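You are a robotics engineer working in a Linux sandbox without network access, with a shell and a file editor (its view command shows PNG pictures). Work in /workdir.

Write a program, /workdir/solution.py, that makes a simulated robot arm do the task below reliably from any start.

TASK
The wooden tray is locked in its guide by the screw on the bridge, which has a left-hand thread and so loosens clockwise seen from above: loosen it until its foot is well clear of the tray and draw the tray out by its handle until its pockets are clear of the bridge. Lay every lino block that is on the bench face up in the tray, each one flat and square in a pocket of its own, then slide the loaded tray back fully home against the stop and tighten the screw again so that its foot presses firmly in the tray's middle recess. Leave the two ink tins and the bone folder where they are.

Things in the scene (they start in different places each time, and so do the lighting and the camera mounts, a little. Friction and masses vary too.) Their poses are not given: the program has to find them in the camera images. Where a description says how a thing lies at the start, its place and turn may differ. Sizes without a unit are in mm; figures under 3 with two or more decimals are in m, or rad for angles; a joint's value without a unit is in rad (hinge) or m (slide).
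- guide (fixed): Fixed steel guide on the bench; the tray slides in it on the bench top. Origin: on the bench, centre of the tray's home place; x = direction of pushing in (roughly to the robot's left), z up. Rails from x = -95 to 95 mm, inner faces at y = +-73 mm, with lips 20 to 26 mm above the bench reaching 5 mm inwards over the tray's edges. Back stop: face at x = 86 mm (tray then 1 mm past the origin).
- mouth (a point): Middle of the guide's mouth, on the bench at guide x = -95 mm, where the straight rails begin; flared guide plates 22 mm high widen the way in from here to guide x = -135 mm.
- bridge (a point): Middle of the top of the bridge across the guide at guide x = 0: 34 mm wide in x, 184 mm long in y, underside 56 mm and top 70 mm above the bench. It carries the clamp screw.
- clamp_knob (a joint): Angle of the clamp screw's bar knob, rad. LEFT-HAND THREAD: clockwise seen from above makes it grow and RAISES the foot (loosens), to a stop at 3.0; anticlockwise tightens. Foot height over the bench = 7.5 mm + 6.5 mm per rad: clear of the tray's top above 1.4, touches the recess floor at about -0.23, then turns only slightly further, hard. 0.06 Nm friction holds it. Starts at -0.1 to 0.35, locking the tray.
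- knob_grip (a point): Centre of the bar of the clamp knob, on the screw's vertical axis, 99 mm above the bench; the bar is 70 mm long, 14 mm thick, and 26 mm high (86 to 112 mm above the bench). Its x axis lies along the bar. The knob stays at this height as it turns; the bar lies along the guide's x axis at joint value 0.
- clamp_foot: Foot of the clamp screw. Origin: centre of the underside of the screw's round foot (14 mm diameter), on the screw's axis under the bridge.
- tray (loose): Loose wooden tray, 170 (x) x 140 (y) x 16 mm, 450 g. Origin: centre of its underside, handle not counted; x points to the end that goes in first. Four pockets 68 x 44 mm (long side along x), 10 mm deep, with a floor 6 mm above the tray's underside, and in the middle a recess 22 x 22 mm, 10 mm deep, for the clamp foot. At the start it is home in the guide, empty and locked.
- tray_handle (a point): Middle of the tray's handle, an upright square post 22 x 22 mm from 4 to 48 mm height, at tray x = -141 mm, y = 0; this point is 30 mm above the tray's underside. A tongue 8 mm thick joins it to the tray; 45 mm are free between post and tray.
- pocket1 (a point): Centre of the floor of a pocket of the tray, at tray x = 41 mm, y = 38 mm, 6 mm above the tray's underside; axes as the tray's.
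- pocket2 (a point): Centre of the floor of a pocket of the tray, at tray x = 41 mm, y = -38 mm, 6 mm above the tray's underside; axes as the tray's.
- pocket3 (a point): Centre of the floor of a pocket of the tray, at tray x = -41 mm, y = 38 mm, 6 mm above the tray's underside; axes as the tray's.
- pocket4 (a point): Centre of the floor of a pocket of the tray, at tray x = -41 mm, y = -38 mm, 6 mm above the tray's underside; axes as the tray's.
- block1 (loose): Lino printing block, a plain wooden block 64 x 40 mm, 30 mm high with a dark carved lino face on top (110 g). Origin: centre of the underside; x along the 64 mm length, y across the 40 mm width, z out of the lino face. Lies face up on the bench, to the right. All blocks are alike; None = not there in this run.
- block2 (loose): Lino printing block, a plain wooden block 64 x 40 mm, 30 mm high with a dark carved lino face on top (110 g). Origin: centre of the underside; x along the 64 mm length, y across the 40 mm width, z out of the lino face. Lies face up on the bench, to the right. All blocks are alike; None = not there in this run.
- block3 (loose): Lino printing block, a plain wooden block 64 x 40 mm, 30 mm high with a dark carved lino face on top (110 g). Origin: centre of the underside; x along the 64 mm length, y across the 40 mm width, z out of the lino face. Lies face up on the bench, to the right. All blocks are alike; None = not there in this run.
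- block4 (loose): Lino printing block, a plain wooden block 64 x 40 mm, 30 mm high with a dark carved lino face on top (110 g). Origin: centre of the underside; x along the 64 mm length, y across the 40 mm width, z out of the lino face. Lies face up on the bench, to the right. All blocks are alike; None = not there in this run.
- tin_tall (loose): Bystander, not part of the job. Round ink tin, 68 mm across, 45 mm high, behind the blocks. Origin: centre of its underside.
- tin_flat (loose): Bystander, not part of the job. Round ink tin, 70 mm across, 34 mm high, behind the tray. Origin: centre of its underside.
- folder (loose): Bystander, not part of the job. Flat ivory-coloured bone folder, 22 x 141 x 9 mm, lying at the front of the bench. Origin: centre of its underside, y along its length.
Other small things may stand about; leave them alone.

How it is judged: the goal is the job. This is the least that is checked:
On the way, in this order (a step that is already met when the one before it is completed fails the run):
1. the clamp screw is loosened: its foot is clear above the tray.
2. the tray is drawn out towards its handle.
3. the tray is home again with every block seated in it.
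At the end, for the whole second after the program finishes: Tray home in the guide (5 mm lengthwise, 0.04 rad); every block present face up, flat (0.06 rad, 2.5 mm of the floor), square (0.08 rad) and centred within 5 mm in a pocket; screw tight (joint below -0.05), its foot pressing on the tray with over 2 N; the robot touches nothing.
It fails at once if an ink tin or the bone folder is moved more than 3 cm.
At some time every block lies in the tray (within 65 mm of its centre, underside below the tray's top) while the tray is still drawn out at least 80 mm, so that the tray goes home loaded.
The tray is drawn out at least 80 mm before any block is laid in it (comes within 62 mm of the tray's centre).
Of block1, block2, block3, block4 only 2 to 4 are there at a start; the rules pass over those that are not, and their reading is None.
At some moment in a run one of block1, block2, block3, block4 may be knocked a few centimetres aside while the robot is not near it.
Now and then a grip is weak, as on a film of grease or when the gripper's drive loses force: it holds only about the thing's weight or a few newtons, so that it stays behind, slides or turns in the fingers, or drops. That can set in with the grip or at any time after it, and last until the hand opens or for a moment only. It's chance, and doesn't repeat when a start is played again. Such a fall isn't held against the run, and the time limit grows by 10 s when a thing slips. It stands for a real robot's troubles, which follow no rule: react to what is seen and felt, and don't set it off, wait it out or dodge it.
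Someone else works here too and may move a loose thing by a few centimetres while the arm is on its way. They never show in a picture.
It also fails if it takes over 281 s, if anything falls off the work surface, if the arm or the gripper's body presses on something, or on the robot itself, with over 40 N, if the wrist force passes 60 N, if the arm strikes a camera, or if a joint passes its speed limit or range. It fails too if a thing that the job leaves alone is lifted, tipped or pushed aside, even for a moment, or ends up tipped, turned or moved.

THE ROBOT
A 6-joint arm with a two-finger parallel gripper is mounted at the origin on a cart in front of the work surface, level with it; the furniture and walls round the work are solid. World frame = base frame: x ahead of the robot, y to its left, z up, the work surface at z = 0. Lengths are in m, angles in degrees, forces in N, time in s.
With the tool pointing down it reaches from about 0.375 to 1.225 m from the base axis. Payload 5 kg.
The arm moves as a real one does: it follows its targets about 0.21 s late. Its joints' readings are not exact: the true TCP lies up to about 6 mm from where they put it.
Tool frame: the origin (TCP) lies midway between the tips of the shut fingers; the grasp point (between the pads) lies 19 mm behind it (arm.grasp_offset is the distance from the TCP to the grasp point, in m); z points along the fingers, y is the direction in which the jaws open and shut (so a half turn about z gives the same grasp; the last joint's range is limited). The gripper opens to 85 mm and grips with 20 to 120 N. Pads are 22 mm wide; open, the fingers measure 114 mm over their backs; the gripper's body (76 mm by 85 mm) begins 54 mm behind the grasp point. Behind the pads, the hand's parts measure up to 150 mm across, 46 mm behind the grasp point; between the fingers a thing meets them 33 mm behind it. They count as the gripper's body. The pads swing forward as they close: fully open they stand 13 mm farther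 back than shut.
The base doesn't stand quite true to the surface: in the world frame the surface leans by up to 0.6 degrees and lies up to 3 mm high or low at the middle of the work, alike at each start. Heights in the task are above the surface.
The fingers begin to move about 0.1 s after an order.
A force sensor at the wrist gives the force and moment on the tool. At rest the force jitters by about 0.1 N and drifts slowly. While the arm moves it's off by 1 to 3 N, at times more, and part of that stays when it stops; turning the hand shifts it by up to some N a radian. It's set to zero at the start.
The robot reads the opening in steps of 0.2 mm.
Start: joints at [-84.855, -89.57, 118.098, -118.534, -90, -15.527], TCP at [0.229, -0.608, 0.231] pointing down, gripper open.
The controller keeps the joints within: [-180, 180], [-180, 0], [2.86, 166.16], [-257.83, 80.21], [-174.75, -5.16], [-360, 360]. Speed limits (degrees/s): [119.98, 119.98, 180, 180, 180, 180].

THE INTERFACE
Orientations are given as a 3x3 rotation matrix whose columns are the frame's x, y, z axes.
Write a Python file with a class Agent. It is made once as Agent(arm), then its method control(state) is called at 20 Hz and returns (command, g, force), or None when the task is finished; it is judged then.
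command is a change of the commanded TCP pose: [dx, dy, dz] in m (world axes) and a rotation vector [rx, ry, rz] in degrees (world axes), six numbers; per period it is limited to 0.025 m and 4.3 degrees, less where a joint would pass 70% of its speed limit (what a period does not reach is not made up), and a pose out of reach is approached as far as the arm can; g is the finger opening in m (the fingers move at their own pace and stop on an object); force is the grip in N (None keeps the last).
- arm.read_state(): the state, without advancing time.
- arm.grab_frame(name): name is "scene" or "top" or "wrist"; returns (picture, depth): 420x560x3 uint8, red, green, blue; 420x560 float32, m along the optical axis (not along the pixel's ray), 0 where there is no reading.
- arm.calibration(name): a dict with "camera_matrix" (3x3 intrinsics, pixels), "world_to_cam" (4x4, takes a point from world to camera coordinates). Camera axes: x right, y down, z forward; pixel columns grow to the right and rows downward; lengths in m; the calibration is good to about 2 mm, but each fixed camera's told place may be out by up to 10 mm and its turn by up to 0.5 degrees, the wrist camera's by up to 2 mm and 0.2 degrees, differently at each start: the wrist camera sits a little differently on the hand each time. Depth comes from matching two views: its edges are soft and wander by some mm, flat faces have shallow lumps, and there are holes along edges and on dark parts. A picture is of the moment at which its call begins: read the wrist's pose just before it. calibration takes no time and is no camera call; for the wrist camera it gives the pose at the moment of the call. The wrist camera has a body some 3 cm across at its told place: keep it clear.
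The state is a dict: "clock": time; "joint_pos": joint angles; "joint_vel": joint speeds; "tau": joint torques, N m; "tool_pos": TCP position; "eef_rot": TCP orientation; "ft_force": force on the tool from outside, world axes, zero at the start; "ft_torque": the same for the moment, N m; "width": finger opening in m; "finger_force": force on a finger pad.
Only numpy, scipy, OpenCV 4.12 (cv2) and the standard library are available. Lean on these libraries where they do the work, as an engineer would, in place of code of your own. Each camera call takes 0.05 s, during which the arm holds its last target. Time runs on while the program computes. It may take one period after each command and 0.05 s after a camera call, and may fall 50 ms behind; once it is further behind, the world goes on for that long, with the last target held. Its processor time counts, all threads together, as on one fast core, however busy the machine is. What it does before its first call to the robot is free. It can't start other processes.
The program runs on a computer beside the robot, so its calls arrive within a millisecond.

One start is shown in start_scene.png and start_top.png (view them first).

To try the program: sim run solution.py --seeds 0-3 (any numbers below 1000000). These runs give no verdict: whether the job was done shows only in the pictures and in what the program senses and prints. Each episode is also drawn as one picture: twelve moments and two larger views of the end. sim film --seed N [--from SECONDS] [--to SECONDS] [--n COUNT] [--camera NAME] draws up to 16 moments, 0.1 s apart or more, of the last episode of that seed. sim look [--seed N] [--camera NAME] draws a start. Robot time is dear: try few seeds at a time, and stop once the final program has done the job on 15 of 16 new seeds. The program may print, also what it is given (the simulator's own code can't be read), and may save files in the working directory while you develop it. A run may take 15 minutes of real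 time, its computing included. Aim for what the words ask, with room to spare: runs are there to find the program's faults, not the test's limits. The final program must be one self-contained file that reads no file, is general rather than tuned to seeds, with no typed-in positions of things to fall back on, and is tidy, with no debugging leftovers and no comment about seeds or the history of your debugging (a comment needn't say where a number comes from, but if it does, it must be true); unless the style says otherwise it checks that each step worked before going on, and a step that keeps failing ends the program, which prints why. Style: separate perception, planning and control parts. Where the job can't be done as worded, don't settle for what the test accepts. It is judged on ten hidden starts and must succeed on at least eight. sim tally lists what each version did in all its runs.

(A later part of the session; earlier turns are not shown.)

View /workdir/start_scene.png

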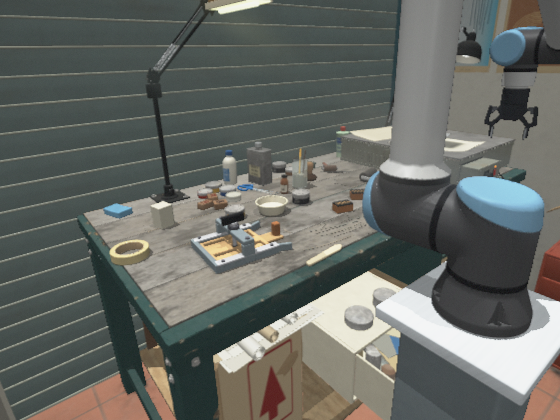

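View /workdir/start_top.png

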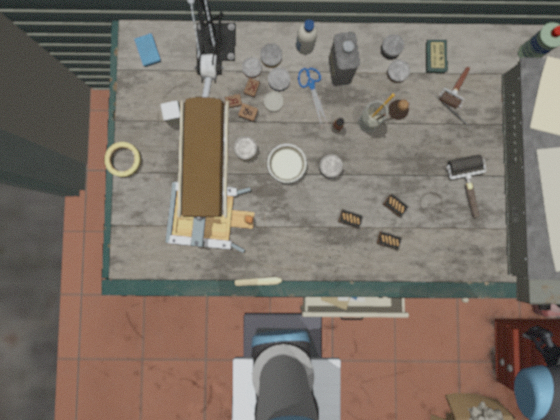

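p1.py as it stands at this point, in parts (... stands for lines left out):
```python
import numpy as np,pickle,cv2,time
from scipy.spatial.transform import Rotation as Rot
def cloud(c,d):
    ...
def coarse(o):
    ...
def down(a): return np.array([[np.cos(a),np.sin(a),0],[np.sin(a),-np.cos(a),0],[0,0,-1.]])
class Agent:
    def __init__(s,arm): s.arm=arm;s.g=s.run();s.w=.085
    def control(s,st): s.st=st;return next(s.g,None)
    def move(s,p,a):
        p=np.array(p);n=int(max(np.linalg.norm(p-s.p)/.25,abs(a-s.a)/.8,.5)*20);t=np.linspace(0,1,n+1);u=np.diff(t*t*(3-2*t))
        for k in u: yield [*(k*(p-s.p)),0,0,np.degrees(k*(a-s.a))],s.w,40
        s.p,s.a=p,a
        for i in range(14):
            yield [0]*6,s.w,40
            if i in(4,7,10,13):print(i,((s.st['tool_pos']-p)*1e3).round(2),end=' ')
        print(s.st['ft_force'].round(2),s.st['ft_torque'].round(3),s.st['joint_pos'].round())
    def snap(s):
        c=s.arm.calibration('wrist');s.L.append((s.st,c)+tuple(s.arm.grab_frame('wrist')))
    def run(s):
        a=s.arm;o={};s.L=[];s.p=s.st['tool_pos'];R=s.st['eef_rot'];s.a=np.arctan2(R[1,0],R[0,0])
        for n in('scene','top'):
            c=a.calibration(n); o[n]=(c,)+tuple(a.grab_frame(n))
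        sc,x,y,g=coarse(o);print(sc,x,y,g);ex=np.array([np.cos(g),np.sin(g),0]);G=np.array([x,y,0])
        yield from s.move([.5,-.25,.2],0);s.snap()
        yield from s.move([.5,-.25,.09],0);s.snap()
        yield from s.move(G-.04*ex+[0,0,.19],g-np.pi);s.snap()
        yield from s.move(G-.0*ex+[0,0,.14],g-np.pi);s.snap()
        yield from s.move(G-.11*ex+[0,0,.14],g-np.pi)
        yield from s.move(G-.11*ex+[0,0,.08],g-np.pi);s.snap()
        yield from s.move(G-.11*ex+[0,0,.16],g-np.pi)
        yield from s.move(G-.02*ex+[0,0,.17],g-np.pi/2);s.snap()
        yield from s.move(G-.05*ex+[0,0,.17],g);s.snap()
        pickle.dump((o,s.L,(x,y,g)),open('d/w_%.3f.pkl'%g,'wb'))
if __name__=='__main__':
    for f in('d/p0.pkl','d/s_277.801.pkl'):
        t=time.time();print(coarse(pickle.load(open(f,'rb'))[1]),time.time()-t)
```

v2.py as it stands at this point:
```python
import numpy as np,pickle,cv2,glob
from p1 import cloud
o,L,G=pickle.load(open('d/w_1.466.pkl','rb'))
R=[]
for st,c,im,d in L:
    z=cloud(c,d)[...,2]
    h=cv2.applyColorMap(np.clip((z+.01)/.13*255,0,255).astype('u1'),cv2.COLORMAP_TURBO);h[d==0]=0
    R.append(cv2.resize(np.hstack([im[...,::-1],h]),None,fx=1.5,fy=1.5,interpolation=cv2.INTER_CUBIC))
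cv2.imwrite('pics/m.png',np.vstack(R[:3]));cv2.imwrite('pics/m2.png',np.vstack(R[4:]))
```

```bash
cd /workdir; cat > solution.py <<'E'
"""Unlock the tray, draw it out, load the lino blocks, slide it home and clamp it.

Parts: task geometry, perception (pictures -> poses), planning (poses -> hand targets),
control (targets -> commands) and the job that strings them together and checks each step.
Poses are 4x4 matrices in the world frame, lengths are in m and angles in rad.
Everything that takes robot time is a generator yielding one command per period.
"""
from collections import namedtuple
from itertools import product

import cv2
import numpy as np
from scipy import ndimage
from scipy.optimize import least_squares
from scipy.spatial.transform import Rotation

cv2.setNumThreads(1)
inv, norm = np.linalg.inv, np.linalg.norm


class Setback(Exception):
    """A step did not work; it may be tried again."""


class Failure(Exception):
    """The job cannot be finished."""


# ------------------------------------------------------------------ task geometry

BLOCK = (0.064, 0.040, 0.030)
BLOCK_ATTITUDES = (BLOCK, (0.064, 0.030, 0.040), (0.040, 0.030, 0.064))
TRAY = (0.170, 0.140, 0.016)
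POCKET = (0.068, 0.044)
POCKETS = ((0.041, 0.038), (0.041, -0.038), (-0.041, 0.038), (-0.041, -0.038))
POCKET_FLOOR = 0.006
HANDLE_X, HANDLE_SIDE, HANDLE_TOP = -0.141, 0.022, 0.048
TRAY_AT_STOP = 0.001
LIP_Y, LIP_BOTTOM, LIP_TOP = 0.068, 0.020, 0.026
BRIDGE = (0.034, 0.184)
BRIDGE_BOTTOM, BRIDGE_TOP = 0.056, 0.070
KNOB = (0.070, 0.014)
KNOB_TOP = 0.112
KNOB_TOUCH = -0.23


def shift(x=0.0, y=0.0, z=0.0):
    pose = np.eye(4)
    pose[:3, 3] = x, y, z
    return pose


def spin(x=0.0, y=0.0, z=0.0):
    pose = np.eye(4)
    pose[:3, :3] = Rotation.from_rotvec([x, y, z]).as_matrix()
    return pose


def rotvec(pose):
    return Rotation.from_matrix(pose[:3, :3]).as_rotvec()


def yaw_of(pose):
    return np.arctan2(pose[1, 0], pose[0, 0])


def tilt_of(pose):
    return np.arccos(np.clip(pose[2, 2], -1, 1))


def wrap(angle, centre=0.0, period=2 * np.pi):
    return (angle - centre + period / 2) % period - period / 2 + centre


def to_frame(pose, points):
    pose = pose.astype(points.dtype)
    return (points - pose[:3, 3]) @ pose[:3, :3]


def at_height(pose, z):
    return shift(z=z - pose[2, 3]) @ pose


def box_distance(points, size, centre=(0.0, 0.0)):
    """Signed distance in x, y to a rectangle, negative inside."""
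    return np.maximum(abs(points[..., 0] - centre[0]) - size[0] / 2,
                      abs(points[..., 1] - centre[1]) - size[1] / 2)


# --------------------------------------------------------------------- perception

# An upright prism. Its edge is traced in the depth picture at the height `level`;
# `low` is the lowest part of its wall at or above that height.
Prism = namedtuple("Prism", "distance top low level")
# pose: centre of the upper face, x along its longer side; size: extent along the pose's axes.
Block = namedtuple("Block", "pose size face_up")

GUIDE_SHAPE = (
    Prism(lambda p: box_distance(p, BRIDGE), BRIDGE_TOP, BRIDGE_BOTTOM, 0.042),
    Prism(lambda p: LIP_Y - abs(p[..., 1]), LIP_TOP, LIP_BOTTOM + 0.001, LIP_BOTTOM + 0.001))
TRAY_SHAPE = (
    Prism(lambda p: np.maximum(box_distance(p, TRAY), -box_distance(abs(p), POCKET, POCKETS[0])),
          TRAY[2], 0.0105, 0.0105),
    Prism(lambda p: box_distance(p, (HANDLE_SIDE, HANDLE_SIDE), (HANDLE_X, 0.0)),
          HANDLE_TOP, 0.028, 0.028))


def tool_pose(state):
    pose = shift(*state["tool_pos"])
    pose[:3, :3] = state["eef_rot"]
    return pose


class View:
    """One picture with its depth as world points; `mount` corrects the wrist camera's pose."""

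    def __init__(self, arm, name, mount=None):
        self.tool = tool_pose(arm.read_state())
        calibration = arm.calibration(name)
        picture, depth = arm.grab_frame(name)
        camera = inv(calibration["world_to_cam"])
        if mount is not None:
            camera = self.tool @ mount @ inv(self.tool) @ camera
        self.eye = camera[:3, 3]

        colour = picture.astype(np.float32)
        self.grey = colour.mean(axis=2)
        self.warmth = (colour[..., 0] - colour[..., 2]) / (colour[..., 0] + colour[..., 2] + 10)

        holes = depth <= 0
        nearest = ndimage.distance_transform_edt(holes, return_distances=False, return_indices=True)
        depth = cv2.medianBlur(depth[tuple(nearest)], 3)
        rows, columns = np.indices(depth.shape, dtype=np.float32)
        unproject = (camera[:3, :3] @ inv(calibration["camera_matrix"])).astype(np.float32)
        rays = np.dstack([columns, rows, np.ones_like(rows)]) @ unproject.T
        self.points = rays * depth[..., None] + self.eye.astype(np.float32)

        normals = np.cross(*np.gradient(cv2.GaussianBlur(self.points, (0, 0), 1.5), axis=(0, 1)))
        self.normals = normals / (norm(normals, axis=2, keepdims=True) + 1e-15)
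        # Soft depth edges make false surfaces that run along the line of sight.
        facing = -np.einsum("ijk,ijk->ij", self.normals, rays) / norm(rays, axis=2)
        self.solid = ~holes & (facing > 0.35)


def fit_plane(points, tolerance=0.0008):
    """Frame on the dominant plane of the points (RANSAC), z up and x towards world x."""
    if len(points) < 100:
        raise Setback("too little of a surface is in view")
    rng = np.random.default_rng(0)
    points = points[rng.integers(len(points), size=3000)].astype(float)
    design = np.c_[points[:, :2], np.ones(len(points))]
    picks = rng.integers(len(points), size=(150, 3))
    planes = (np.linalg.pinv(design[picks]) @ points[picks, 2:])[..., 0]
    plane = planes[(abs(design @ planes.T - points[:, 2:]) < tolerance).sum(axis=0).argmax()]
    for _ in range(3):
        inliers = abs(design @ plane - points[:, 2]) < 1.3 * tolerance
        plane = np.linalg.lstsq(design[inliers], points[inliers, 2], rcond=None)[0]
    lean = Rotation.align_vectors([[-plane[0], -plane[1], 1.0]], [[0.0, 0.0, 1.0]])[0]
    return shift(*points[inliers].mean(axis=0)) @ spin(*lean.as_rotvec())


def find_bench(view, tolerance=0.0008):
    ahead = view.points[..., 0] > BenchMap.ORIGIN[0]
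    return fit_plane(view.points[view.solid & ahead & (abs(view.points[..., 2]) < 0.02)], tolerance)


def slide_along_rays(points, eye, height):
    return eye + (points - eye) * ((height - eye[2]) / (points[..., 2:] - eye[2]))


def trace_edges(view, frame, shape):
    """Per prism, the edge pixels' rays cut at its top and low heights, in the given frame."""
    points, eye = to_frame(frame, view.points), to_frame(frame, view.eye)
    tallest = cv2.dilate(points[..., 2], np.ones((9, 9), np.uint8))
    edges = []
    for prism in shape:
        over = np.where(abs(tallest - prism.top) < 0.004, points[..., 2] - prism.level, np.nan)
        crossings = []
        for a, b in ((np.s_[1:], np.s_[:-1]), (np.s_[:, 1:], np.s_[:, :-1])):
            cut = over[a] * over[b] < 0
            share = (over[a][cut] / (over[a][cut] - over[b][cut]))[:, None]
            crossings.append((1 - share) * points[a][cut] + share * points[b][cut])
        crossings = np.vstack(crossings)
        edges.append(np.stack([slide_along_rays(crossings, eye, z) for z in (prism.top, prism.low)]))
    return edges


def edge_errors(placement, shape, edges):
    """Per prism, by how much each edge ray misses grazing the shape put at (x, y, yaw)."""
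    pose = shift(*placement[:2]) @ spin(z=placement[2])
    return [prism.distance(to_frame(pose, rays)).min(axis=0) for prism, rays in zip(shape, edges)]


def fit_outline(view, guess, shape, name):
    """Refine a pose in its own x, y and yaw so that the shape matches the depth edges."""
    edges = trace_edges(view, guess, shape)
    placement = np.zeros(3)
    for gate in (0.006, 0.003, 0.002):
        near = [rays[:, abs(error) < gate]
                for rays, error in zip(edges, edge_errors(placement, shape, edges))]
        if sum(rays.shape[1] for rays in near) < 100:
            raise Setback(f"the outline of the {name} does not match the picture")
        placement = least_squares(
            lambda p: np.concatenate([*edge_errors(p, shape, near), p * (0.3, 0.3, 0.01)]),
            placement, loss="soft_l1", f_scale=0.0007, x_scale=(1, 1, 20)).x
    return guess @ shift(*placement[:2]) @ spin(z=placement[2])


def patches(mask, min_pixels):
    """Masks of the connected parts of a mask, largest first."""
    _, labels, stats, _ = cv2.connectedComponentsWithStats(mask.astype(np.uint8), connectivity=4)
    areas = stats[1:, cv2.CC_STAT_AREA]
    return [labels == k + 1 for k in np.argsort(-areas) if areas[k] >= min_pixels]


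def bounding_rectangle(points):
    """Centre, (length, width) and direction of the length of the tightest rectangle in x, y."""
    centre, sides, angle = cv2.minAreaRect((points[:, :2] * 1000).astype(np.float32))
    return (np.array(centre) / 1000, np.sort(sides)[::-1] / 1000,
            np.radians(angle + 90 * (sides[1] > sides[0])))


def template_grid(radius, cell, yaw):
    """Cell centres of a square template, in the frame of a thing turned by yaw."""
    half = int(radius / cell)
    x, y = (np.indices((2 * half + 1, 2 * half + 1)) - half) * cell
    return to_frame(spin(z=yaw), np.dstack([x, y, 0 * x]))


def correlate(image, kernel):
    return cv2.filter2D(image.astype(np.float32), -1, kernel.astype(np.float32),
                        borderType=cv2.BORDER_CONSTANT)


def mean_over(image, mask):
    return correlate(image, mask / mask.sum())


class BenchMap:
    """Heights above the bench on a grid over the arm's reach; NaN where no bench was seen."""

    CELL, ORIGIN, SHAPE = 0.004, np.array([0.25, -0.8]), (220, 400)

    def __init__(self):
        self.height = np.full(self.SHAPE, np.nan, np.float32)
        xy = self.ORIGIN + (np.dstack(np.indices(self.SHAPE)) + 0.5) * self.CELL
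        self.cells = np.dstack([xy, np.zeros(self.SHAPE)])

    def update(self, view, bench, noise):
        """Overwrite the cells that the view shows; heights below `noise` count as bare bench."""
        points = view.points[view.solid]
        height = to_frame(bench, points)[:, 2]
        in_tool = to_frame(view.tool, points)
        hand = (in_tool[:, 2] < 0.01) & (norm(in_tool[:, :2], axis=1) < 0.1)
        index = np.floor((points[:, :2] - self.ORIGIN) / self.CELL).astype(int)
        keep = ((index >= 0) & (index < self.SHAPE)).all(axis=1) & ~hand
        keep &= (height > -0.02) & (height < 0.25)
        seen = np.full(self.SHAPE, -1, np.float32)
        np.maximum.at(seen, tuple(index[keep].T), np.where(height > noise, height, 0)[keep])
        self.height = np.where(seen >= 0, seen, self.height)


def spot_guide(bench_map):
    """Rough pose of the guide with the tray in it, by matching its relief to the map."""
    known, height = np.isfinite(bench_map.height), np.nan_to_num(bench_map.height)
    best_score, best_pose = 0.4, None
    for yaw in np.radians(np.arange(45, 136, 5)):
        grid = template_grid(0.18, bench_map.CELL, yaw)
        relief = np.zeros(grid.shape[:2])
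        relief[box_distance(grid, (0.19, BRIDGE[1])) < 0] = LIP_TOP
        relief[box_distance(grid, TRAY) < 0] = (TRAY[2] + POCKET_FLOOR) / 2
        relief[box_distance(grid, BRIDGE) < 0] = BRIDGE_TOP
        relief[box_distance(grid, KNOB) < 0] = KNOB_TOP
        relief[TRAY_SHAPE[1].distance(grid) < 0] = HANDLE_TOP
        relief = cv2.GaussianBlur(relief, (0, 0), 1.2)
        window = box_distance(grid, (0.28, 0.23), (-0.025, 0.0)) < 0
        energy = correlate(height ** 2, window) + correlate(known, relief ** 2)
        score = 2 * correlate(height, relief) / (energy + 0.1 * (relief ** 2).sum())
        cell = np.unravel_index(score.argmax(), score.shape)
        if score[cell] > best_score:
            best_score, best_pose = score[cell], shift(*bench_map.cells[cell]) @ spin(z=yaw)
    if best_pose is None:
        raise Setback("the fixed cameras do not show the guide")
    return best_pose


def spot_blocks(view, bench):
    """Rough places of face-up blocks in the top view: raised, dark rim, warm carving."""
    points, eye = to_frame(bench, view.points), to_frame(bench, view.eye)
    level = slide_along_rays(points, eye, BLOCK[2])
    pixel = np.median(norm(np.diff(level[::20], axis=1), axis=2))
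    shade = view.grey / (cv2.medianBlur(view.grey.astype(np.uint8), 51) + 1.0)
    height = cv2.blur(points[..., 2], (7, 7))
    best = np.zeros(shade.shape, np.float32)
    for yaw in np.radians(np.arange(0, 180, 15)):
        distance = box_distance(template_grid(0.05, pixel, yaw), BLOCK)
        core, rim = distance < -0.012, abs(distance + 0.0045) < 0.003
        around = abs(distance - 0.007) < 0.004
        darker = mean_over(shade > 0.65, around) - mean_over(shade > 0.65, rim)
        carved = correlate(shade * view.warmth, core / core.sum() - rim / rim.sum()) > 0.08
        best = np.maximum(best, darker * carved)
    found = (best > 0.55) & (height > 0.015) & (height < 0.045)
    found = cv2.dilate(found.astype(np.uint8), np.ones((3, 3), np.uint8))
    return [to_frame(inv(bench), level[patch].mean(axis=0)) for patch in patches(found, 1)]


def find_guide(view, bench, rough):
    points = to_frame(bench, view.points)
    near = norm(view.points[..., :2] - rough[:2, 3], axis=2) < 0.13
    flat = view.solid & (view.normals[..., 2] > 0.9)
    parts = patches(near & flat & (abs(points[..., 2] - BRIDGE_TOP) < 0.005), 600)
    if not parts:
        raise Setback("the bridge is not in view")
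    centre, sides, along = bounding_rectangle(points[np.any(parts[:2], axis=0)])
    if abs(sides - BRIDGE[::-1]).max() > 0.015:
        raise Setback("the bridge is only partly in view")
    yaw = wrap(along + np.pi / 2, yaw_of(rough), np.pi)
    return fit_outline(view, bench @ shift(*centre) @ spin(z=yaw), GUIDE_SHAPE, "guide")


def solve_mount(tools, sightings):
    """Wrist camera correction that makes sightings of one thing from opposite sides agree."""
    def mount(p):
        return shift(p[0], p[1]) @ spin(p[2], p[3])

    def corrected(p):
        return [tool @ mount(p) @ inv(tool) @ seen for tool, seen in zip(tools, sightings)]

    def mismatch(p):
        first, second = corrected(p)
        gap = inv(first) @ second
        return np.r_[gap[:2, 3], 0.1 * rotvec(gap)[:2]]

    solution = least_squares(mismatch, np.zeros(4), method="lm").x
    if norm(solution[:2]) > 0.006:
        raise Setback("two views of the guide disagree")
    first, second = corrected(solution)
    gap = inv(first) @ second
    return mount(solution), first @ shift(*gap[:3, 3] / 2) @ spin(*rotvec(gap) / 2)


def find_knob(view, guide):
    """The screw's joint value, from the direction of its bar."""
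    points = to_frame(guide, view.points)
    bar = (abs(points[..., 2] - KNOB_TOP) < 0.012) & (norm(points[..., :2], axis=2) < 0.042)
    if bar.sum() < 500:
        raise Setback("the knob is not in view")
    dx, dy = cv2.fitLine(points[bar][:, :2] * 1000, cv2.DIST_L2, 0, 0.01, 0.001)[:2, 0]
    return wrap(-np.arctan2(dy, dx), 1.13, np.pi)


def find_tray(view, bench, guide):
    """The tray's pose: find the handle, swing the outline about it, then refine."""
    frame = guide_on(bench, guide)
    points = to_frame(frame, view.points)
    lane = box_distance(points, (0.28, 0.16), (-0.25, 0.0)) < 0
    for patch in patches(lane & view.solid & (abs(points[..., 2] - HANDLE_TOP) < 0.004), 200):
        centre, sides, _ = bounding_rectangle(points[patch])
        if abs(sides - HANDLE_SIDE + 0.004).max() < 0.007:
            break
    else:
        raise Setback("the tray's handle is not in view")
    edges = trace_edges(view, frame, TRAY_SHAPE)
    swings = [(centre[0] - HANDLE_X * np.cos(a), centre[1] - HANDLE_X * np.sin(a), a)
              for a in np.radians(np.arange(-25, 26))]
    x, y, yaw = max(swings, key=lambda p: (abs(edge_errors(p, TRAY_SHAPE, edges)[0]) < 0.002).sum())
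    return fit_outline(view, frame @ shift(x, y) @ spin(z=yaw), TRAY_SHAPE, "tray")


def guide_on(bench, guide):
    """The guide's frame laid on the bench plane as one view shows it."""
    relative = inv(bench) @ guide
    return bench @ shift(*relative[:2, 3]) @ spin(z=yaw_of(relative))


def block_shape(size, drop):
    return (Prism(lambda p: box_distance(p, size), 0.0, -drop, -drop),)


def match_face(points, sizes):
    """Best (score, size, pose) of a block's face among points lying in the plane z = 0."""
    cell = 0.0015
    corner = points[:, :2].min(axis=0) - 0.01
    index = ((points[:, :2] - corner) / cell).astype(int)
    filled = np.zeros(index.max(axis=0) + 8, np.uint8)
    filled[tuple(index.T)] = 1
    filled = cv2.morphologyEx(filled, cv2.MORPH_CLOSE, np.ones((2, 2), np.uint8))
    matches = []
    for yaw in np.radians(np.arange(0, 180, 6)):
        grid = template_grid(0.045, cell, yaw)
        for size in sizes:
            distance = box_distance(grid, size)
            inside, around = distance < -0.002, abs(distance - 0.002) < 0.002
            score = correlate(filled, inside / inside.sum() - around / around.sum())
            best = np.unravel_index(score.argmax(), score.shape)
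            matches.append((score[best], size, corner + np.array(best) * cell, yaw))
    score, size, centre, yaw = max(matches, key=lambda match: match[0])
    return score, size, shift(*centre) @ spin(z=yaw)


def find_blocks(view, bench):
    """All blocks that a wrist view shows, whichever side is up, level or leaning."""
    height = to_frame(bench, view.points)[..., 2]
    tops = (view.normals[..., 2] > 0.8) & (height > 0.021) & (height < 0.08)
    tops &= to_frame(view.tool, view.points)[..., 2] > 0
    blocks = []
    for patch in patches(tops, 1000):
        points, warm = view.points[patch], view.warmth[patch] > 0.13
        while len(points) > 1000 and warm.mean() > 0.05:
            plane = fit_plane(points)
            on_plane = abs(to_frame(plane, points)[:, 2]) < 0.002
            room = (inv(bench) @ plane)[2, 3] + 0.003
            sizes = [size for size in BLOCK_ATTITUDES if size[2] < room]
            if not sizes:
                break
            score, size, offset = match_face(to_frame(plane, points[on_plane]), sizes)
            if score < 0.6:
                break
            distance = box_distance(to_frame(plane @ offset, points), size)
            bare_wood = warm[on_plane & (distance < 0)].mean()
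            face_up = size == BLOCK and 0.05 < bare_wood < 0.6
            if face_up or bare_wood > 0.75:
                try:
                    pose = fit_outline(view, plane @ offset, block_shape(size, 0.012), "block")
                except Setback:
                    break
                blocks.append(Block(pose, size, face_up))
            points, warm = points[distance > 0.002], warm[distance > 0.002]
    return blocks


def find_held_block(view, expected):
    """Pose in the tool frame of the face-up block in the fingers, near its expected pose."""
    guess = view.tool @ expected
    points = to_frame(guess, view.points)
    face = view.solid & (box_distance(points, BLOCK) < -0.005) & (abs(points[..., 2]) < 0.014)
    plane = fit_plane(points[face])
    centre = to_frame(plane, np.zeros(3))
    pose = fit_outline(view, guess @ plane @ shift(*centre[:2]), block_shape(BLOCK, 0.018),
                       "block in the hand")
    return inv(view.tool) @ pose


def lino_side(view, block):
    """+1 or -1: on which y side a tipped block has its lino, judged by the wall in view."""
    points = to_frame(block.pose, view.points)
    side = np.sign(to_frame(block.pose, view.eye)[1])
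    wall = box_distance(points, (0.8 * block.size[0], 0.008), (0.0, side * block.size[1] / 2)) < 0
    wall &= abs(points[..., 2] + block.size[2] / 2) < 0.35 * block.size[2]
    if wall.sum() < 50:
        raise Setback("the side of a tipped block is hidden")
    return side if (view.warmth[wall] > 0.13).mean() < 0.7 else -side


# ----------------------------------------------------------------------- planning

POINT_DOWN = spin(x=np.pi)
LOOK_HEIGHT, CARRY_HEIGHT = 0.16, 0.075
KNOB_LOOSE = 2.45
DRAW_WANTED, DRAW_LEAST, DRAW_MOST = 0.128, 0.112, 0.165
GRIP_DEPTH = 0.016

# held: pose of the block in the tool frame; width: the block's extent between the pads.
Grasp = namedtuple("Grasp", "held opening width")


def hand_at(frame, x=0.0, y=0.0, z=0.0, yaw=0.0):
    """Tool pose pointing down at a place in a frame; yaw is the side the camera is on."""
    return frame @ shift(x, y, z) @ spin(z=yaw) @ POINT_DOWN


def pad_setback(width):
    """How far behind the TCP the finger tips stand at an opening."""
    return 0.013 * (width / 0.085) ** 2


def knob_grasp(guide, angle):
    return hand_at(guide, z=KNOB_TOP - 0.021, yaw=-angle)


def handle_grasp(tray):
    """The pads close on the post's front and back, so that they push it along."""
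    return hand_at(tray, x=HANDLE_X, z=HANDLE_TOP - 0.028, yaw=-np.pi / 2)


def seat_pose(tray, pocket):
    return tray @ shift(*POCKETS[pocket], POCKET_FLOOR + BLOCK[2])


def seated_in(tray, block):
    """Index of the pocket in which the block lies face up, flat and square, or None."""
    for pocket in range(len(POCKETS)):
        error = inv(seat_pose(tray, pocket)) @ block.pose
        if (block.face_up and norm(error[:2, 3]) < 0.0045 and abs(error[2, 3]) < 0.0025
                and tilt_of(error) < 0.05 and abs(wrap(yaw_of(error), period=np.pi)) < 0.075):
            return pocket
    return None


def ready_to_load(guide, tray):
    """Drawn far enough for the hand to pass the knob, with room for a finger at either lip."""
    relative = inv(guide) @ tray
    sideways = (relative @ shift(POCKETS[0][0]))[1, 3]
    return DRAW_LEAST - 0.003 < -relative[0, 3] < DRAW_MOST and abs(sideways) < 0.0025


def in_tray_lane(guide, points, draw, margin):
    """Which points lie where the drawn tray and the fingers on its handle need room."""
    points = to_frame(guide @ shift(-draw), points)
    return ((box_distance(points, TRAY) < margin)
            | (box_distance(points, (0.1, 0.046), (HANDLE_X + 0.012, 0.0)) < margin))


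def plan_draw(guide, tray, bench_map):
    """The longest draw up to the wanted one that keeps the tray off other things."""
    things = bench_map.cells[bench_map.height > 0]
    things = things[(to_frame(guide, things)[:, 0] < -0.145) & ~in_tray_lane(tray, things, 0, 0.008)]
    for margin in (0.006, 0.001):
        for draw in np.linspace(DRAW_WANTED, DRAW_LEAST, 9):
            if in_tray_lane(guide, things, draw, margin).sum() < 2:
                return draw
    raise Setback("something lies in the tray's way")


def clear_height(bench_map, start, goal, radius):
    """Height of the tallest thing within a radius of a straight path."""
    raised = bench_map.height > 0
    offsets, path = bench_map.cells[raised][:, :2] - start[:2], goal[:2] - start[:2]
    along = np.clip(offsets @ path / (path @ path + 1e-9), 0, 1)
    near = norm(offsets - along[:, None] * path, axis=1) < radius
    return float(bench_map.height[raised][near].max(initial=0.0))


def free_spot(bench_map, near, room):
    """A place on bare bench, well within reach, with the wanted room round it if there is one."""
    known = ndimage.binary_closing(np.isfinite(bench_map.height), iterations=2)
    space = ndimage.distance_transform_edt(known & ~(bench_map.height > 0)) * bench_map.CELL
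    reach = norm(bench_map.cells, axis=2)
    merit = np.minimum(space, room) - 0.05 * norm(bench_map.cells[..., :2] - near[:2], axis=2)
    merit[(reach < 0.5) | (reach > 0.8)] = -np.inf
    cell = np.unravel_index(merit.argmax(), merit.shape)
    if space[cell] < 0.055:
        raise Setback("there is no free place to put a block down")
    return bench_map.cells[cell]


def plan_grasp(view, block):
    """The first grasp with room for the fingers: across the width if possible, near the middle."""
    points = to_frame(block.pose, view.points[view.solid])
    outside = box_distance(points, block.size)
    points = points[(outside > 0.003) & (outside < 0.07) & (points[:, 2] > -GRIP_DEPTH - 0.002)]
    points = points[to_frame(inv(block.pose) @ view.tool, points)[:, 2] > 0]
    options = [(0.0, x, play) for x in (0.0, -0.008, 0.008) for play in (0.022, 0.012)]
    options += [(np.pi / 2, 0.0, 0.018), (0.0, 0.0, 0.006), (np.pi / 2, 0.0, 0.008),
                (0.0, -0.018, 0.008), (0.0, 0.018, 0.008)]
    for depth, (yaw, x, play) in product((GRIP_DEPTH, 0.009), options):
        width = block.size[0] if yaw else block.size[1]
        tips = shift(x, 0, -depth) @ spin(z=yaw)
        p, opening = to_frame(tips, points), width + play
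        thickness = np.where(p[:, 2] < 0.02, 0.010, 0.017)
        fingers = (p[:, 2] > -0.002) & (abs(p[:, 0]) < 0.015) & (abs(p[:, 1]) < opening / 2 + thickness)
        body = (p[:, 2] > 0.04) & (box_distance(p, (0.05, opening + 0.07)) < 0)
        if (fingers | body).sum() < 10:
            tool = hand_at(tips, z=-pad_setback(width))
            return Grasp(inv(tool), opening, width)
    raise Setback("there is no room for the fingers round a block")


def plan_roll(block, side):
    """Tool poses that grasp a block by its ends and put it down rolled, y side `side` up."""
    length, width, height = block.size
    centre = block.pose @ shift(z=-height / 2) @ spin(z=0.0 if side > 0 else np.pi)
    hold = hand_at(spin(x=-np.radians(48)), z=-0.002 - pad_setback(length), yaw=-np.pi / 2)
    return centre @ hold, centre @ shift(z=(width - height) / 2) @ spin(x=np.pi / 2) @ hold


# ------------------------------------------------------------------------ control

PERIOD = 0.05
OPEN = 0.085


class Controller:
    """Motion and gripper primitives; keeps track of the commanded tool pose."""

    SPEED, TURN_RATE, TOUCH_SPEED = 0.24, 0.85, 0.007
    YAW_CENTRE = np.radians(-40)  # yaws stay within half a turn of this, so the wrist never winds up
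    COMPLIANCE, FORCE_DEADBAND = 8e-6, 2.5  # m per N and period; N

    def __init__(self, state):
        self.state = state
        self.target = tool_pose(state)
        self.opening, self.grip_force = OPEN, 40.0

    @property
    def pose(self):
        return tool_pose(self.state)

    @property
    def force(self):
        return np.asarray(self.state["ft_force"])

    @property
    def twist(self):
        return self.state["ft_torque"][2]

    def holds(self, width):
        return abs(self.state["width"] - width) < 0.004

    def step(self, target):
        command = np.r_[target[:3, 3] - self.target[:3, 3],
                        np.degrees(rotvec(target @ inv(self.target)))]
        self.target = target
        yield command, self.opening, self.grip_force

    def wait(self, seconds):
        for _ in range(round(seconds / PERIOD)):
            yield from self.step(self.target)

    def settle(self):
        yield from self.wait(0.2)
        for _ in range(20):
            before = self.pose
            yield from self.step(self.target)
            moved = inv(before) @ self.pose
            if norm(moved[:3, 3]) < 5e-5 and norm(rotvec(moved)) < 4e-4:
                return

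    def path(self, goal, speed, turn_rate, eased=True):
        """Poses, one per period, on the straight way from the commanded pose to the goal."""
        start = self.target
        travel = goal[:3, 3] - start[:3, 3]
        turn = wrap(yaw_of(goal), self.YAW_CENTRE) - wrap(yaw_of(start), self.YAW_CENTRE)
        lean = rotvec(inv(spin(z=turn) @ start) @ goal)
        seconds = max(norm(travel) / speed, (abs(turn) + norm(lean)) / turn_rate,
                      np.sqrt(5 * norm(travel)), 0.15)
        for t in np.linspace(0, 1, int(np.ceil(seconds / PERIOD)) + 1)[1:]:
            share = t * t * (3 - 2 * t) if eased else t
            pose = spin(z=share * turn) @ start @ spin(*share * lean)
            pose[:3, 3] = start[:3, 3] + share * travel
            yield pose

    def follow(self, poses, stop, give=None):
        """Follow poses until `stop()`, and return whether it came true.

        `give` projects onto the directions in which the hand yields to outside force.
        """
        offset = np.zeros(3)
        for pose in poses:
            if stop():
                yield from self.halt()
                return True
            if give is not None:
                load = give @ self.force
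                excess = max(norm(load) - self.FORCE_DEADBAND, 0.0)
                offset += self.COMPLIANCE * excess * load / (norm(load) + 1e-9)
            yield from self.step(shift(*offset) @ pose)
        return False

    def halt(self):
        """Take the command, which runs ahead of the arm, back to where the arm is."""
        start, here = self.target, self.pose
        gap = inv(start) @ here
        steps = int(max(norm(gap[:3, 3]) / 0.02, norm(rotvec(gap)) / 0.07)) + 1
        for share in np.linspace(0, 1, steps + 1)[1:]:
            yield from self.step(start @ shift(*share * gap[:3, 3]) @ spin(*share * rotvec(gap)))

    def move(self, goal, speed=SPEED, settle=True, holding=None):
        """Move through free space; a bump or the loss of a thing `holding` wide is a setback."""
        rest = self.force

        def lost():
            return holding is not None and not self.holds(holding)

        for _ in range(2):
            if (yield from self.follow(self.path(goal, speed, self.TURN_RATE),
                                       lambda: lost() or norm(self.force) > norm(rest) + 12)):
                raise Setback("the block left the fingers" if lost() else "the hand met something")
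            if not settle:
                return
            yield from self.settle()
            error = inv(goal) @ self.pose
            if norm(error[:3, 3]) < 0.0006 and norm(rotvec(error)) < 0.004:
                return
            if norm(self.force) > norm(rest) + 6:
                yield from self.halt()
                raise Setback("the hand met something")
            self.target = self.pose  # the arm's own limits cut a command short
        raise Setback("the arm does not reach its target")

    def touch(self, travel, threshold, rest=None):
        """Creep along a vector until the force against it passes a threshold; say if it did."""
        direction = travel / norm(travel)
        rest = self.force if rest is None else rest
        poses = list(self.path(shift(*travel) @ self.target, self.TOUCH_SPEED, 1.0, eased=False))
        return (yield from self.follow(poses + poses[-1:] * 5,
                                       lambda: (rest - self.force) @ direction > threshold))

    def set_fingers(self, opening):
        self.opening = opening
        yield from self.wait(0.2)
        widths = []
        while len(widths) < 40 and (len(widths) < 4 or np.ptp(widths[-4:]) > 0.0003):
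            widths.append(self.state["width"])
            yield from self.step(self.target)

    def grip(self, width, force, name):
        self.grip_force = force
        yield from self.set_fingers(0.0)
        if not self.holds(width):
            raise Setback(f"the fingers did not close on the {name}")

    def release(self, play):
        yield from self.set_fingers(min(self.state["width"] + play, OPEN))

    def rise(self, height):
        if self.target[2, 3] < height - 0.001:
            yield from self.move(at_height(self.target, height), settle=False)


# ------------------------------------------------------------------------ the job

class Job:
    """The steps of the task; each one is checked and, after a setback, tried again."""

    TRIES = 4
    TIGHT_TORQUE = 0.45

    def __init__(self, arm, hand):
        self.arm, self.hand = arm, hand
        self.map = BenchMap()
        self.mount = self.guide = self.tray = None
        self.block_count = 0
        self.leads = []       # places where a loose block was last seen or lost
        self.filled = set()   # pockets with a block seated in them

    def run(self):
        try:
            yield from self.attempt("find the guide", self.survey)
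            yield from self.attempt("loosen the screw", self.loosen)
            yield from self.attempt("draw the tray out", self.draw_tray)
            while (yield from self.attempt("load a block", self.load_next, tries=6)):
                self.report(f"{len(self.filled)} of {self.block_count} blocks seated")
            yield from self.attempt("slide the tray home", self.push_tray)
            yield from self.attempt("tighten the screw", self.tighten)
            self.report("job done")
        except Failure as failure:
            self.report(f"stopped: {failure}")

    def report(self, text):
        print(f"[{self.hand.state['clock']:5.1f} s] {text}")

    def attempt(self, name, step, tries=TRIES):
        for count in range(tries):
            try:
                if count:
                    yield from self.back_off()
                return (yield from step())
            except Setback as setback:
                reason = str(setback)
                self.report(f"{name}: {reason}")
        raise Failure(f"could not {name} in {tries} tries: {reason}")

    def back_off(self):
        if self.hand.opening == 0:
            yield from self.hand.release(0.008)
        yield from self.hand.rise(LOOK_HEIGHT)

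    # Getting about and looking

    def travel(self, goal, holding=None):
        """Go to a pose over whatever stands on the way."""
        start = self.hand.target
        tallest = clear_height(self.map, start[:3, 3], goal[:3, 3], 0.045 if holding else 0.06)
        safe = tallest + 0.03
        if safe > min(start[2, 3], goal[2, 3]) + 0.008:
            yield from self.hand.rise(safe)
        if safe > goal[2, 3] + 0.008:
            yield from self.hand.move(at_height(goal, safe), holding=holding)
        yield from self.hand.move(goal, holding=holding)

    def look(self, pose):
        """Take a wrist view with the empty hand; returns it with the bench plane it shows."""
        self.hand.opening = OPEN
        yield from self.travel(pose)
        view = View(self.arm, "wrist", self.mount)
        bench = find_bench(view)
        self.map.update(view, bench, noise=0.005)
        return view, bench

    def look_from_above(self):
        """Note the blocks that the top camera shows outside the tray."""
        view = View(self.arm, "top")
        for place in spot_blocks(view, find_bench(view, 0.004)):
            if self.tray is None or box_distance(to_frame(self.tray, place), TRAY) > 0:
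                self.add_lead(place)

    def add_lead(self, place):
        self.drop_leads(place, 0.03)
        self.leads.append(place)

    def drop_leads(self, place, radius):
        self.leads = [lead for lead in self.leads if norm(lead[:2] - place[:2]) > radius]

    def note_loose(self, blocks):
        loose = [block for block in blocks if seated_in(self.tray, block) is None]
        for block in loose:
            self.add_lead(block.pose[:3, 3])
        return loose

    def inspect_tray(self):
        """Measure the tray and see which pockets are filled; returns the loose blocks in view."""
        for x in (-0.055, -0.1):
            view, bench = yield from self.look(hand_at(self.tray, x=x, z=LOOK_HEIGHT, yaw=np.pi))
            try:
                self.tray = find_tray(view, bench, self.guide)
                break
            except Setback:
                continue
        else:
            raise Setback("the tray is not to be seen")
        blocks = find_blocks(view, bench)
        self.filled = {seated_in(self.tray, block) for block in blocks} - {None}
        self.block_count = max(self.block_count, len(self.filled))
        return self.note_loose(blocks)

    def survey(self):
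        """Find things with the fixed cameras, then the guide from both sides with the wrist's."""
        for name in ("scene", "top"):
            view = View(self.arm, name)
            self.map.update(view, find_bench(view, 0.004), noise=0.012)
        guide = spot_guide(self.map)
        self.look_from_above()
        self.block_count = min(len(self.leads), len(POCKETS))
        self.mount, tools, sightings = None, [], []
        for yaw in (np.pi, 0.0):
            view, bench = yield from self.look(hand_at(guide, z=LOOK_HEIGHT + 0.01, yaw=yaw))
            guide = find_guide(view, bench, guide)
            tools.append(view.tool)
            sightings.append(guide)
        self.mount, self.guide = solve_mount(tools, sightings)
        self.tray = self.guide

    # The screw

    def read_knob(self, expected):
        view, _ = yield from self.look(hand_at(self.guide, z=LOOK_HEIGHT, yaw=-expected))
        return find_knob(view, self.guide)

    def knob_in_hand(self):
        return wrap(-yaw_of(inv(self.guide) @ self.hand.pose), 1.0)

    def grip_knob(self, angle):
        grasp = knob_grasp(self.guide, angle)
        self.hand.opening = KNOB[1] + 0.03
        yield from self.hand.move(grasp @ shift(z=-0.035))
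        yield from self.hand.move(grasp, speed=0.05)
        yield from self.hand.grip(KNOB[1], 60.0, "knob")

    def turn_knob(self, angle, rate, torque, eased=True):
        """Turn the gripped knob; returns True if a torque or a lost grip stopped it early."""
        hand = self.hand
        now = wrap(-yaw_of(inv(self.guide) @ hand.target), 1.0)
        poses = list(hand.path(hand.target @ spin(z=angle - now), hand.SPEED, rate, eased))
        return (yield from hand.follow(
            poses + poses[-1:] * 6, lambda: abs(hand.twist) > torque or not hand.holds(KNOB[1]),
            give=np.eye(3)))

    def leave_knob(self):
        """Let go of the knob and return the angle at which it stays."""
        yield from self.hand.release(0.03)
        yield from self.hand.rise(LOOK_HEIGHT)
        return (yield from self.read_knob(self.knob_in_hand()))

    def loosen(self):
        yield from self.grip_knob((yield from self.read_knob(0.0)))
        yield from self.turn_knob(KNOB_LOOSE, 0.7, self.TIGHT_TORQUE)
        angle = yield from self.leave_knob()
        if angle < KNOB_LOOSE - 0.3:
            raise Setback(f"the screw turned only to {angle:.2f} rad")
        self.report(f"screw loosened to {angle:.2f} rad")

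    def tighten(self):
        angle = yield from self.read_knob(np.pi / 2)
        yield from self.grip_knob(angle)
        if angle > KNOB_TOUCH + 0.2:
            yield from self.turn_knob(KNOB_TOUCH + 0.15, 0.7, self.TIGHT_TORQUE)
        yield from self.turn_knob(KNOB_TOUCH - 0.25, 0.12, self.TIGHT_TORQUE, eased=False)
        torque = -self.hand.twist
        angle = yield from self.leave_knob()
        if torque < 0.7 * self.TIGHT_TORQUE or angle > KNOB_TOUCH + 0.08:
            raise Setback(f"the screw is not tight: {angle:.2f} rad, {torque:.2f} Nm")
        self.report(f"screw tightened with {torque:.2f} Nm, stays at {angle:.2f} rad")

    # The tray

    def slide_tray(self, x):
        """Take the handle and bring the tray to x on the guide's centre line; keeps hold."""
        hand, grasp = self.hand, handle_grasp(self.tray)
        hand.opening = HANDLE_SIDE + 0.024
        yield from self.travel(grasp @ shift(z=-0.06))
        view = View(self.arm, "wrist", self.mount)
        moved = inv(self.tray) @ find_tray(view, find_bench(view), self.guide)
        if norm((shift(-HANDLE_X) @ moved @ shift(HANDLE_X))[:2, 3]) > 0.004:
            raise Setback("the tray has been moved")
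        yield from hand.move(grasp, speed=0.06)
        rest = hand.force
        yield from hand.grip(HANDLE_SIDE, 50.0, "handle")
        axis = self.guide[:3, 0]
        poses = list(hand.path(handle_grasp(self.guide @ shift(x)), 0.04, 0.1))
        stopped = yield from hand.follow(
            poses + poses[-1:] * 6, lambda: norm(hand.force) > 25 or not hand.holds(HANDLE_SIDE),
            give=np.eye(3) - np.outer(axis, axis))
        self.tray = hand.pose @ inv(handle_grasp(np.eye(4)))
        if stopped:
            raise Setback("the tray jammed" if hand.holds(HANDLE_SIDE) else "the handle slipped")
        return rest

    def leave_handle(self):
        yield from self.hand.release(0.02)
        yield from self.hand.rise(CARRY_HEIGHT)

    def draw_tray(self):
        yield from self.inspect_tray()
        lane = hand_at(self.guide, x=-0.21, z=LOOK_HEIGHT, yaw=np.pi)
        for block in self.note_loose(find_blocks(*(yield from self.look(lane)))):
            place = block.pose[:3, 3]
            if in_tray_lane(self.guide, place, DRAW_WANTED, 0.04):
                yield from self.move_aside(*(yield from self.approach(place)))
                yield from self.look(lane)
        yield from self.slide_tray(-plan_draw(self.guide, self.tray, self.map))
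        yield from self.leave_handle()
        yield from self.inspect_tray()
        if not ready_to_load(self.guide, self.tray):
            raise Setback("the tray is not out far enough and straight")
        self.report(f"tray drawn out {-1000 * (inv(self.guide) @ self.tray)[0, 3]:.0f} mm")

    def push_tray(self):
        yield from self.inspect_tray()
        rest = yield from self.slide_tray(TRAY_AT_STOP - 0.005)
        at_stop = yield from self.hand.touch(0.012 * self.guide[:3, 0], 16.0, rest)
        self.tray = self.guide
        yield from self.leave_handle()
        yield from self.inspect_tray()
        error = inv(self.guide @ shift(TRAY_AT_STOP)) @ self.tray
        if abs(error[0, 3]) > (0.0025 if at_stop else 0.001) or abs(yaw_of(error)) > 0.03:
            raise Setback(f"the tray stands {-1000 * error[0, 3]:.1f} mm from the stop")
        self.report(f"tray home, {-1000 * error[0, 3]:.1f} mm from the stop as seen")

    # The blocks

    def load_next(self):
        """Seat one more block; returns False once none is left."""
        before = len(self.filled)
        for _ in range(12):
            if not ready_to_load(self.guide, self.tray):
                yield from self.draw_tray()
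            place = yield from self.next_block()
            if place is None:
                return False
            block, grasp = yield from self.approach(place)
            if not block.face_up:
                yield from self.roll_over(block, grasp)
            elif grasp.width != BLOCK[1]:
                yield from self.move_aside(block, grasp)
            else:
                yield from self.pick(block, grasp)
                yield from self.lay_in_tray(block, grasp)
                yield from self.inspect_tray()
                if len(self.filled) <= before:
                    raise Setback("the block is not seated in its pocket")
                return True
        raise Setback("no block could be brought face up into the open")

    def next_block(self):
        """Follow up the leads until a loose block is in view; None if all are in the tray."""
        for widen in (None, self.look_from_above, self.add_search_leads):
            if widen and len(self.filled) < len(POCKETS):
                widen()
            while self.leads and len(self.filled) < len(POCKETS):
                lead = min(self.leads, key=lambda place: norm(place - self.tray[:3, 3]))
                self.drop_leads(lead, 0.03)
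                loose = []
                if box_distance(to_frame(self.tray, lead), TRAY) < 0.1:
                    loose = yield from self.inspect_tray()
                if not loose:
                    over = shift(*lead[:2]) @ spin(z=yaw_of(self.guide) + np.pi)
                    loose = self.note_loose(find_blocks(
                        *(yield from self.look(hand_at(over, x=-0.02, z=LOOK_HEIGHT)))))
                if loose:
                    return min((block.pose[:3, 3] for block in loose), key=lambda p: norm(p - lead))
        if len(self.filled) < max(self.block_count, 1):
            raise Failure(f"only {len(self.filled)} blocks are in the tray and no other is to be seen")
        return None

    def add_search_leads(self):
        """If a block is missing, plan looks over the bench from the guide's mouth outwards."""
        if len(self.filled) < max(self.block_count, 2):
            for x, y in product(np.arange(-0.15, -0.8, -0.15), (-0.1, 0.1)):
                place = (self.guide @ shift(x, y))[:3, 3]
                if norm(place) > 0.42:
                    self.add_lead(place)

    def approach(self, place):
        """Hover over the block near a place until it lies still under the hand; plan its grasp."""
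        camera_side = yaw_of(self.guide) + np.pi
        view = View(self.arm, "wrist", self.mount)
        bench = find_bench(view)
        for _ in range(4):
            loose = self.note_loose(find_blocks(view, bench))
            block = min(loose, key=lambda b: norm(b.pose[:3, 3] - place), default=None)
            if block is None or norm(block.pose[:3, 3] - place) > 0.08:
                raise Setback("the block is no longer where it was seen")
            if abs(wrap(yaw_of(block.pose) - camera_side)) > np.pi / 2:
                block = block._replace(pose=block.pose @ spin(z=np.pi))
            if tilt_of(inv(bench) @ block.pose) < 0.04:
                block = block._replace(pose=guide_on(bench, block.pose)
                                       @ shift(z=(inv(bench) @ block.pose)[2, 3]))
            self.drop_leads(place, 0.01)
            place, camera_side = block.pose[:3, 3], yaw_of(block.pose)
            self.add_lead(place)
            hover = hand_at(shift(*place), z=0.05, yaw=camera_side)
            error = inv(hover) @ view.tool
            if norm(error[:3, 3]) < 0.008 and norm(rotvec(error)) < 0.15:
                return block, plan_grasp(view, block)
            view, bench = yield from self.look(hover)
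        raise Setback("the block keeps moving")

    def pick(self, block, grasp):
        hand, pose = self.hand, block.pose @ inv(grasp.held)
        hand.opening = grasp.opening
        yield from hand.move(pose @ shift(z=-0.025))
        yield from hand.move(pose, speed=0.035)
        yield from hand.grip(grasp.width, 60.0, "block")
        yield from hand.move(shift(z=0.06) @ pose, speed=0.08, holding=grasp.width)

    def carry(self, goal, grasp):
        """Travel with a block; if it falls, note where to look for it."""
        try:
            yield from self.travel(goal, holding=grasp.width)
        except Setback:
            self.add_lead(self.hand.pose[:3, 3])
            raise

    def put_down(self, pose, grasp, clearance):
        """Lower the held block by feel from a clearance above the pose of its upper face."""
        hand, goal = self.hand, pose @ inv(grasp.held)
        self.add_lead(pose[:3, 3])
        yield from self.carry(shift(z=0.06) @ goal, grasp)
        yield from hand.move(shift(z=clearance) @ goal, speed=0.08, holding=grasp.width)
        yield from hand.touch(np.array([0, 0, -clearance - 0.003]), 6.0)
        yield from hand.release(0.015)
        yield from hand.rise(goal[2, 3] + 0.06)

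    def move_aside(self, block, grasp, room=0.08):
        """Put a block on open bench, its length pointing at the robot; returns its new pose."""
        self.map.height[in_tray_lane(self.guide, self.map.cells, DRAW_WANTED, 0.0)
                        & ~(self.map.height > 0)] = TRAY[2]
        spot = free_spot(self.map, block.pose[:3, 3], room)
        bench = find_bench(View(self.arm, "wrist", self.mount))
        pose = guide_on(bench, shift(*spot) @ spin(z=np.arctan2(spot[1], spot[0])))
        pose = pose @ shift(z=block.size[2])
        yield from self.pick(block, grasp)
        self.drop_leads(block.pose[:3, 3], 0.02)
        yield from self.put_down(pose, grasp, 0.008)
        return pose

    def roll_over(self, block, grasp):
        """Give a block that fell over a quarter turn that brings its lino up, or nearer to it."""
        hand = self.hand
        pose = yield from self.move_aside(block, grasp, room=0.14)
        view, bench = yield from self.look(hand_at(pose, y=-0.02, z=0.08, yaw=-np.pi / 2))
        near = [b for b in find_blocks(view, bench) if norm(b.pose[:3, 3] - pose[:3, 3]) < 0.03]
        if not near or near[0].face_up:
            return
        block = near[0]
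        start, end = plan_roll(block, lino_side(view, block))
        hand.opening = min(block.size[0] + 0.02, OPEN)
        yield from hand.move(shift(z=0.09) @ start)
        yield from hand.move(start, speed=0.05)
        yield from hand.grip(block.size[0], 60.0, "block")
        for waypoint in (shift(z=0.04) @ start, shift(z=0.04) @ end, shift(z=0.005) @ end):
            yield from hand.move(waypoint, holding=block.size[0])
        yield from hand.touch(np.array([0, 0, -0.008]), 6.0)
        yield from hand.release(0.02)
        yield from hand.rise(LOOK_HEIGHT - 0.04)

    def check_hold(self, view, grasp):
        """The held block's pose in the tool frame, or None if it has slipped too far to lay in."""
        try:
            slip = inv(grasp.held) @ find_held_block(view, grasp.held)
        except Setback:
            return None
        if tilt_of(slip) > 0.06 or norm(slip[:3, 3]) > 0.007:
            return None
        # The pads fix everything but sliding and pitching between them.
        return grasp.held @ shift(slip[0, 3], 0.0, slip[2, 3]) @ spin(y=rotvec(slip)[1])

    def lay_in_tray(self, block, grasp):
        """Carry the block just picked to an empty pocket, or back to the bench if that can't be."""
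        if self.check_hold(View(self.arm, "wrist", self.mount), grasp) is None:
            yield from self.put_down(block.pose, grasp, 0.025)
            raise Setback("the block slipped in the fingers as it was lifted")
        self.drop_leads(block.pose[:3, 3], 0.02)
        yield from self.carry(hand_at(self.tray, x=-0.075, z=CARRY_HEIGHT, yaw=np.pi), grasp)
        view = View(self.arm, "wrist", self.mount)
        bench, held = find_bench(view), self.check_hold(view, grasp)
        if held is None or not self.tray_in_place(view, bench):
            spot = free_spot(self.map, (self.tray @ shift(-0.3))[:3, 3], 0.09)
            pose = guide_on(bench, shift(*spot) @ spin(z=yaw_of(view.tool))) @ shift(z=BLOCK[2])
            yield from self.put_down(pose, grasp, 0.025 if held is None else 0.008)
            yield from self.inspect_tray()
            raise Setback("the block slipped in the fingers" if held is None
                          else "the tray has been moved")
        pocket = min(set(range(len(POCKETS))) - self.filled)
        seat = seat_pose(self.tray, pocket) @ spin(z=np.pi)
        self.add_lead(seat[:3, 3])
        yield from self.insert(seat, held)
        self.drop_leads(seat[:3, 3], 0.01)

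    def tray_in_place(self, view, bench):
        try:
            moved = inv(self.tray) @ find_tray(view, bench, self.guide)
        except Setback:
            return False
        return norm(moved[:2, 3]) < 0.0025 and abs(yaw_of(moved)) < 0.02

    def insert(self, seat, held):
        """Lower the block into its pocket by feel, trying to either side if it meets the rim."""
        hand = self.hand
        above = TRAY[2] - POCKET_FLOOR + 0.003
        yield from hand.move(at_height(seat @ inv(held), hand.target[2, 3]), holding=BLOCK[1])
        for dx, dy in ((0, 0), (1, 0), (-1, 0), (0, 1), (0, -1), (1, 1), (-1, 1), (1, -1), (-1, -1)):
            start = seat @ shift(0.002 * dx, 0.002 * dy, above) @ inv(held)
            yield from hand.move(start, speed=0.06, holding=BLOCK[1])
            yield from hand.touch(-(above + 0.003) * seat[:3, 2], 5.0)
            if (inv(seat) @ hand.pose @ held)[2, 3] < 0.007:
                break
        yield from hand.release(0.004)
        yield from hand.move(shift(z=0.025) @ hand.target, speed=0.06, settle=False)
        yield from hand.rise(CARRY_HEIGHT + 0.02)


class Agent:
    def __init__(self, arm):
        self.hand = Controller(arm.read_state())
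        self.commands = Job(arm, self.hand).run()

    def control(self, state):
        self.hand.state = state
        return next(self.commands, None)
E
cat > off.py <<'E'
import pickle,time,numpy as np,solution as S
np.set_printoptions(precision=2,suppress=True,linewidth=160)
class Fake:
    def __init__(s,st,c,im,d): s.a=st,c,im,d
    def read_state(s): return s.a[0]
    def calibration(s,n): return s.a[1]
    def grab_frame(s,n): return s.a[2:]
def V(st,c,im,d,m=None): return S.View(Fake(st,c,im,d),'x',m)
def ps(p): return '%s yaw %.2f tilt %.2f'%(p[:3,3]*1e3,np.degrees(S.yaw_of(p)),np.degrees(S.tilt_of(p)))
if __name__=='__main__':
  for f in('d/s_277.801.pkl','d/p0.pkl'):
    st,o=pickle.load(open(f,'rb'));M=S.BenchMap();t=time.time()
    for n in('scene','top'):
        v=V(st,*o[n]);b=S.find_bench(v,.004);M.update(v,b,.012)
    print(time.time()-t);g=S.spot_guide(M);print(ps(g),time.time()-t);print(S.spot_blocks(v,b),time.time()-t)
  o,L,G=pickle.load(open('d/w_1.466.pkl','rb'));T=[];Gs=[]
  for i,l in enumerate(L):
    t=time.time();v=V(*l);b=S.find_bench(v);print(i)
    for k in S.find_blocks(v,b):print('  ',ps(k.pose),k[1:])
    if i>=2:
        if i!=4:g=S.find_guide(v,b,g);print('  guide',ps(g),S.find_knob(v,g))
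        if i in(2,6):T.append(v.tool);Gs.append(g)
        try:print('  tray',ps(S.find_tray(v,b,g)))
        except S.Setback as e:print(e)
    print(time.time()-t)
  print([ps(x) for x in S.solve_mount(T,Gs)])
E
python3 off.py
```

```text
0.1539309024810791
[528. 358.   0.] yaw 80.00 tilt 0.00 0.3619074821472168
[array([ 0.53, -0.28,  0.03]), array([ 0.4 , -0.22,  0.02]), array([ 0.63, -0.21,  0.03]), array([ 0.46, -0.35,  0.02]), array([ 1.05, -0.45,  0.03])] 0.6870734691619873
0.11905193328857422
[536. 350.   0.] yaw 75.00 tilt 0.00 0.32097840309143066
[array([ 0.56, -0.13,  0.03]), array([ 0.51, -0.21,  0.03]), array([ 0.42, -0.29,  0.03]), array([ 0.56, -0.3 ,  0.03])] 0.6547298431396484
0
   [ 559.77 -312.14   29.18] yaw 133.11 tilt 0.29 ((0.064, 0.04, 0.03), np.True_)
   [ 557.09 -140.46   29.97] yaw 105.39 tilt 0.89 ((0.064, 0.04, 0.03), np.True_)
   [ 505.01 -222.15   29.28] yaw 108.94 tilt 0.18 ((0.064, 0.04, 0.03), np.True_)
   [ 418.39 -300.68   28.2 ] yaw 46.56 tilt 0.67 ((0.064, 0.04, 0.03), np.True_)
0.20449590682983398
1
   [ 559.71 -312.32   29.03] yaw 133.08 tilt 0.35 ((0.064, 0.04, 0.03), np.True_)
   [ 557.44 -139.69   29.89] yaw 105.65 tilt 0.55 ((0.064, 0.04, 0.03), np.True_)
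   [ 505.12 -221.9    29.13] yaw 107.86 tilt 0.75 ((0.064, 0.04, 0.03), np.True_)
   [ 418.69 -300.03   28.17] yaw 46.49 tilt 0.49 ((0.064, 0.04, 0.03), np.True_)
0.18432307243347168
2
  guide [533.18 349.87   4.33] yaw 78.77 tilt 1.03 0.14739949
  tray [532.56 349.94   4.32] yaw 78.70 tilt 1.03
0.1064760684967041
3
  guide [532.88 350.1    4.4 ] yaw 78.83 tilt 1.04 0.13955921
the tray's handle is not in view
0.08255219459533691
4
  tray [531.86 349.57   4.1 ] yaw 78.71 tilt 0.98
0.1197047233581543
5
  guide [531.71 347.9    4.42] yaw 78.80 tilt 0.99 0.14860648
  tray [531.09 347.74   4.41] yaw 78.77 tilt 0.99
0.11371326446533203
6
  guide [534.59 346.52   4.23] yaw 78.67 tilt 0.68 0.14072299
  tray [533.41 346.31   4.21] yaw 78.62 tilt 0.68
0.10688376426696777
['[ 1.55 -1.54  0.  ] yaw -0.00 tilt 0.22', '[533.84 348.2    4.28] yaw 78.72 tilt 0.85']
```

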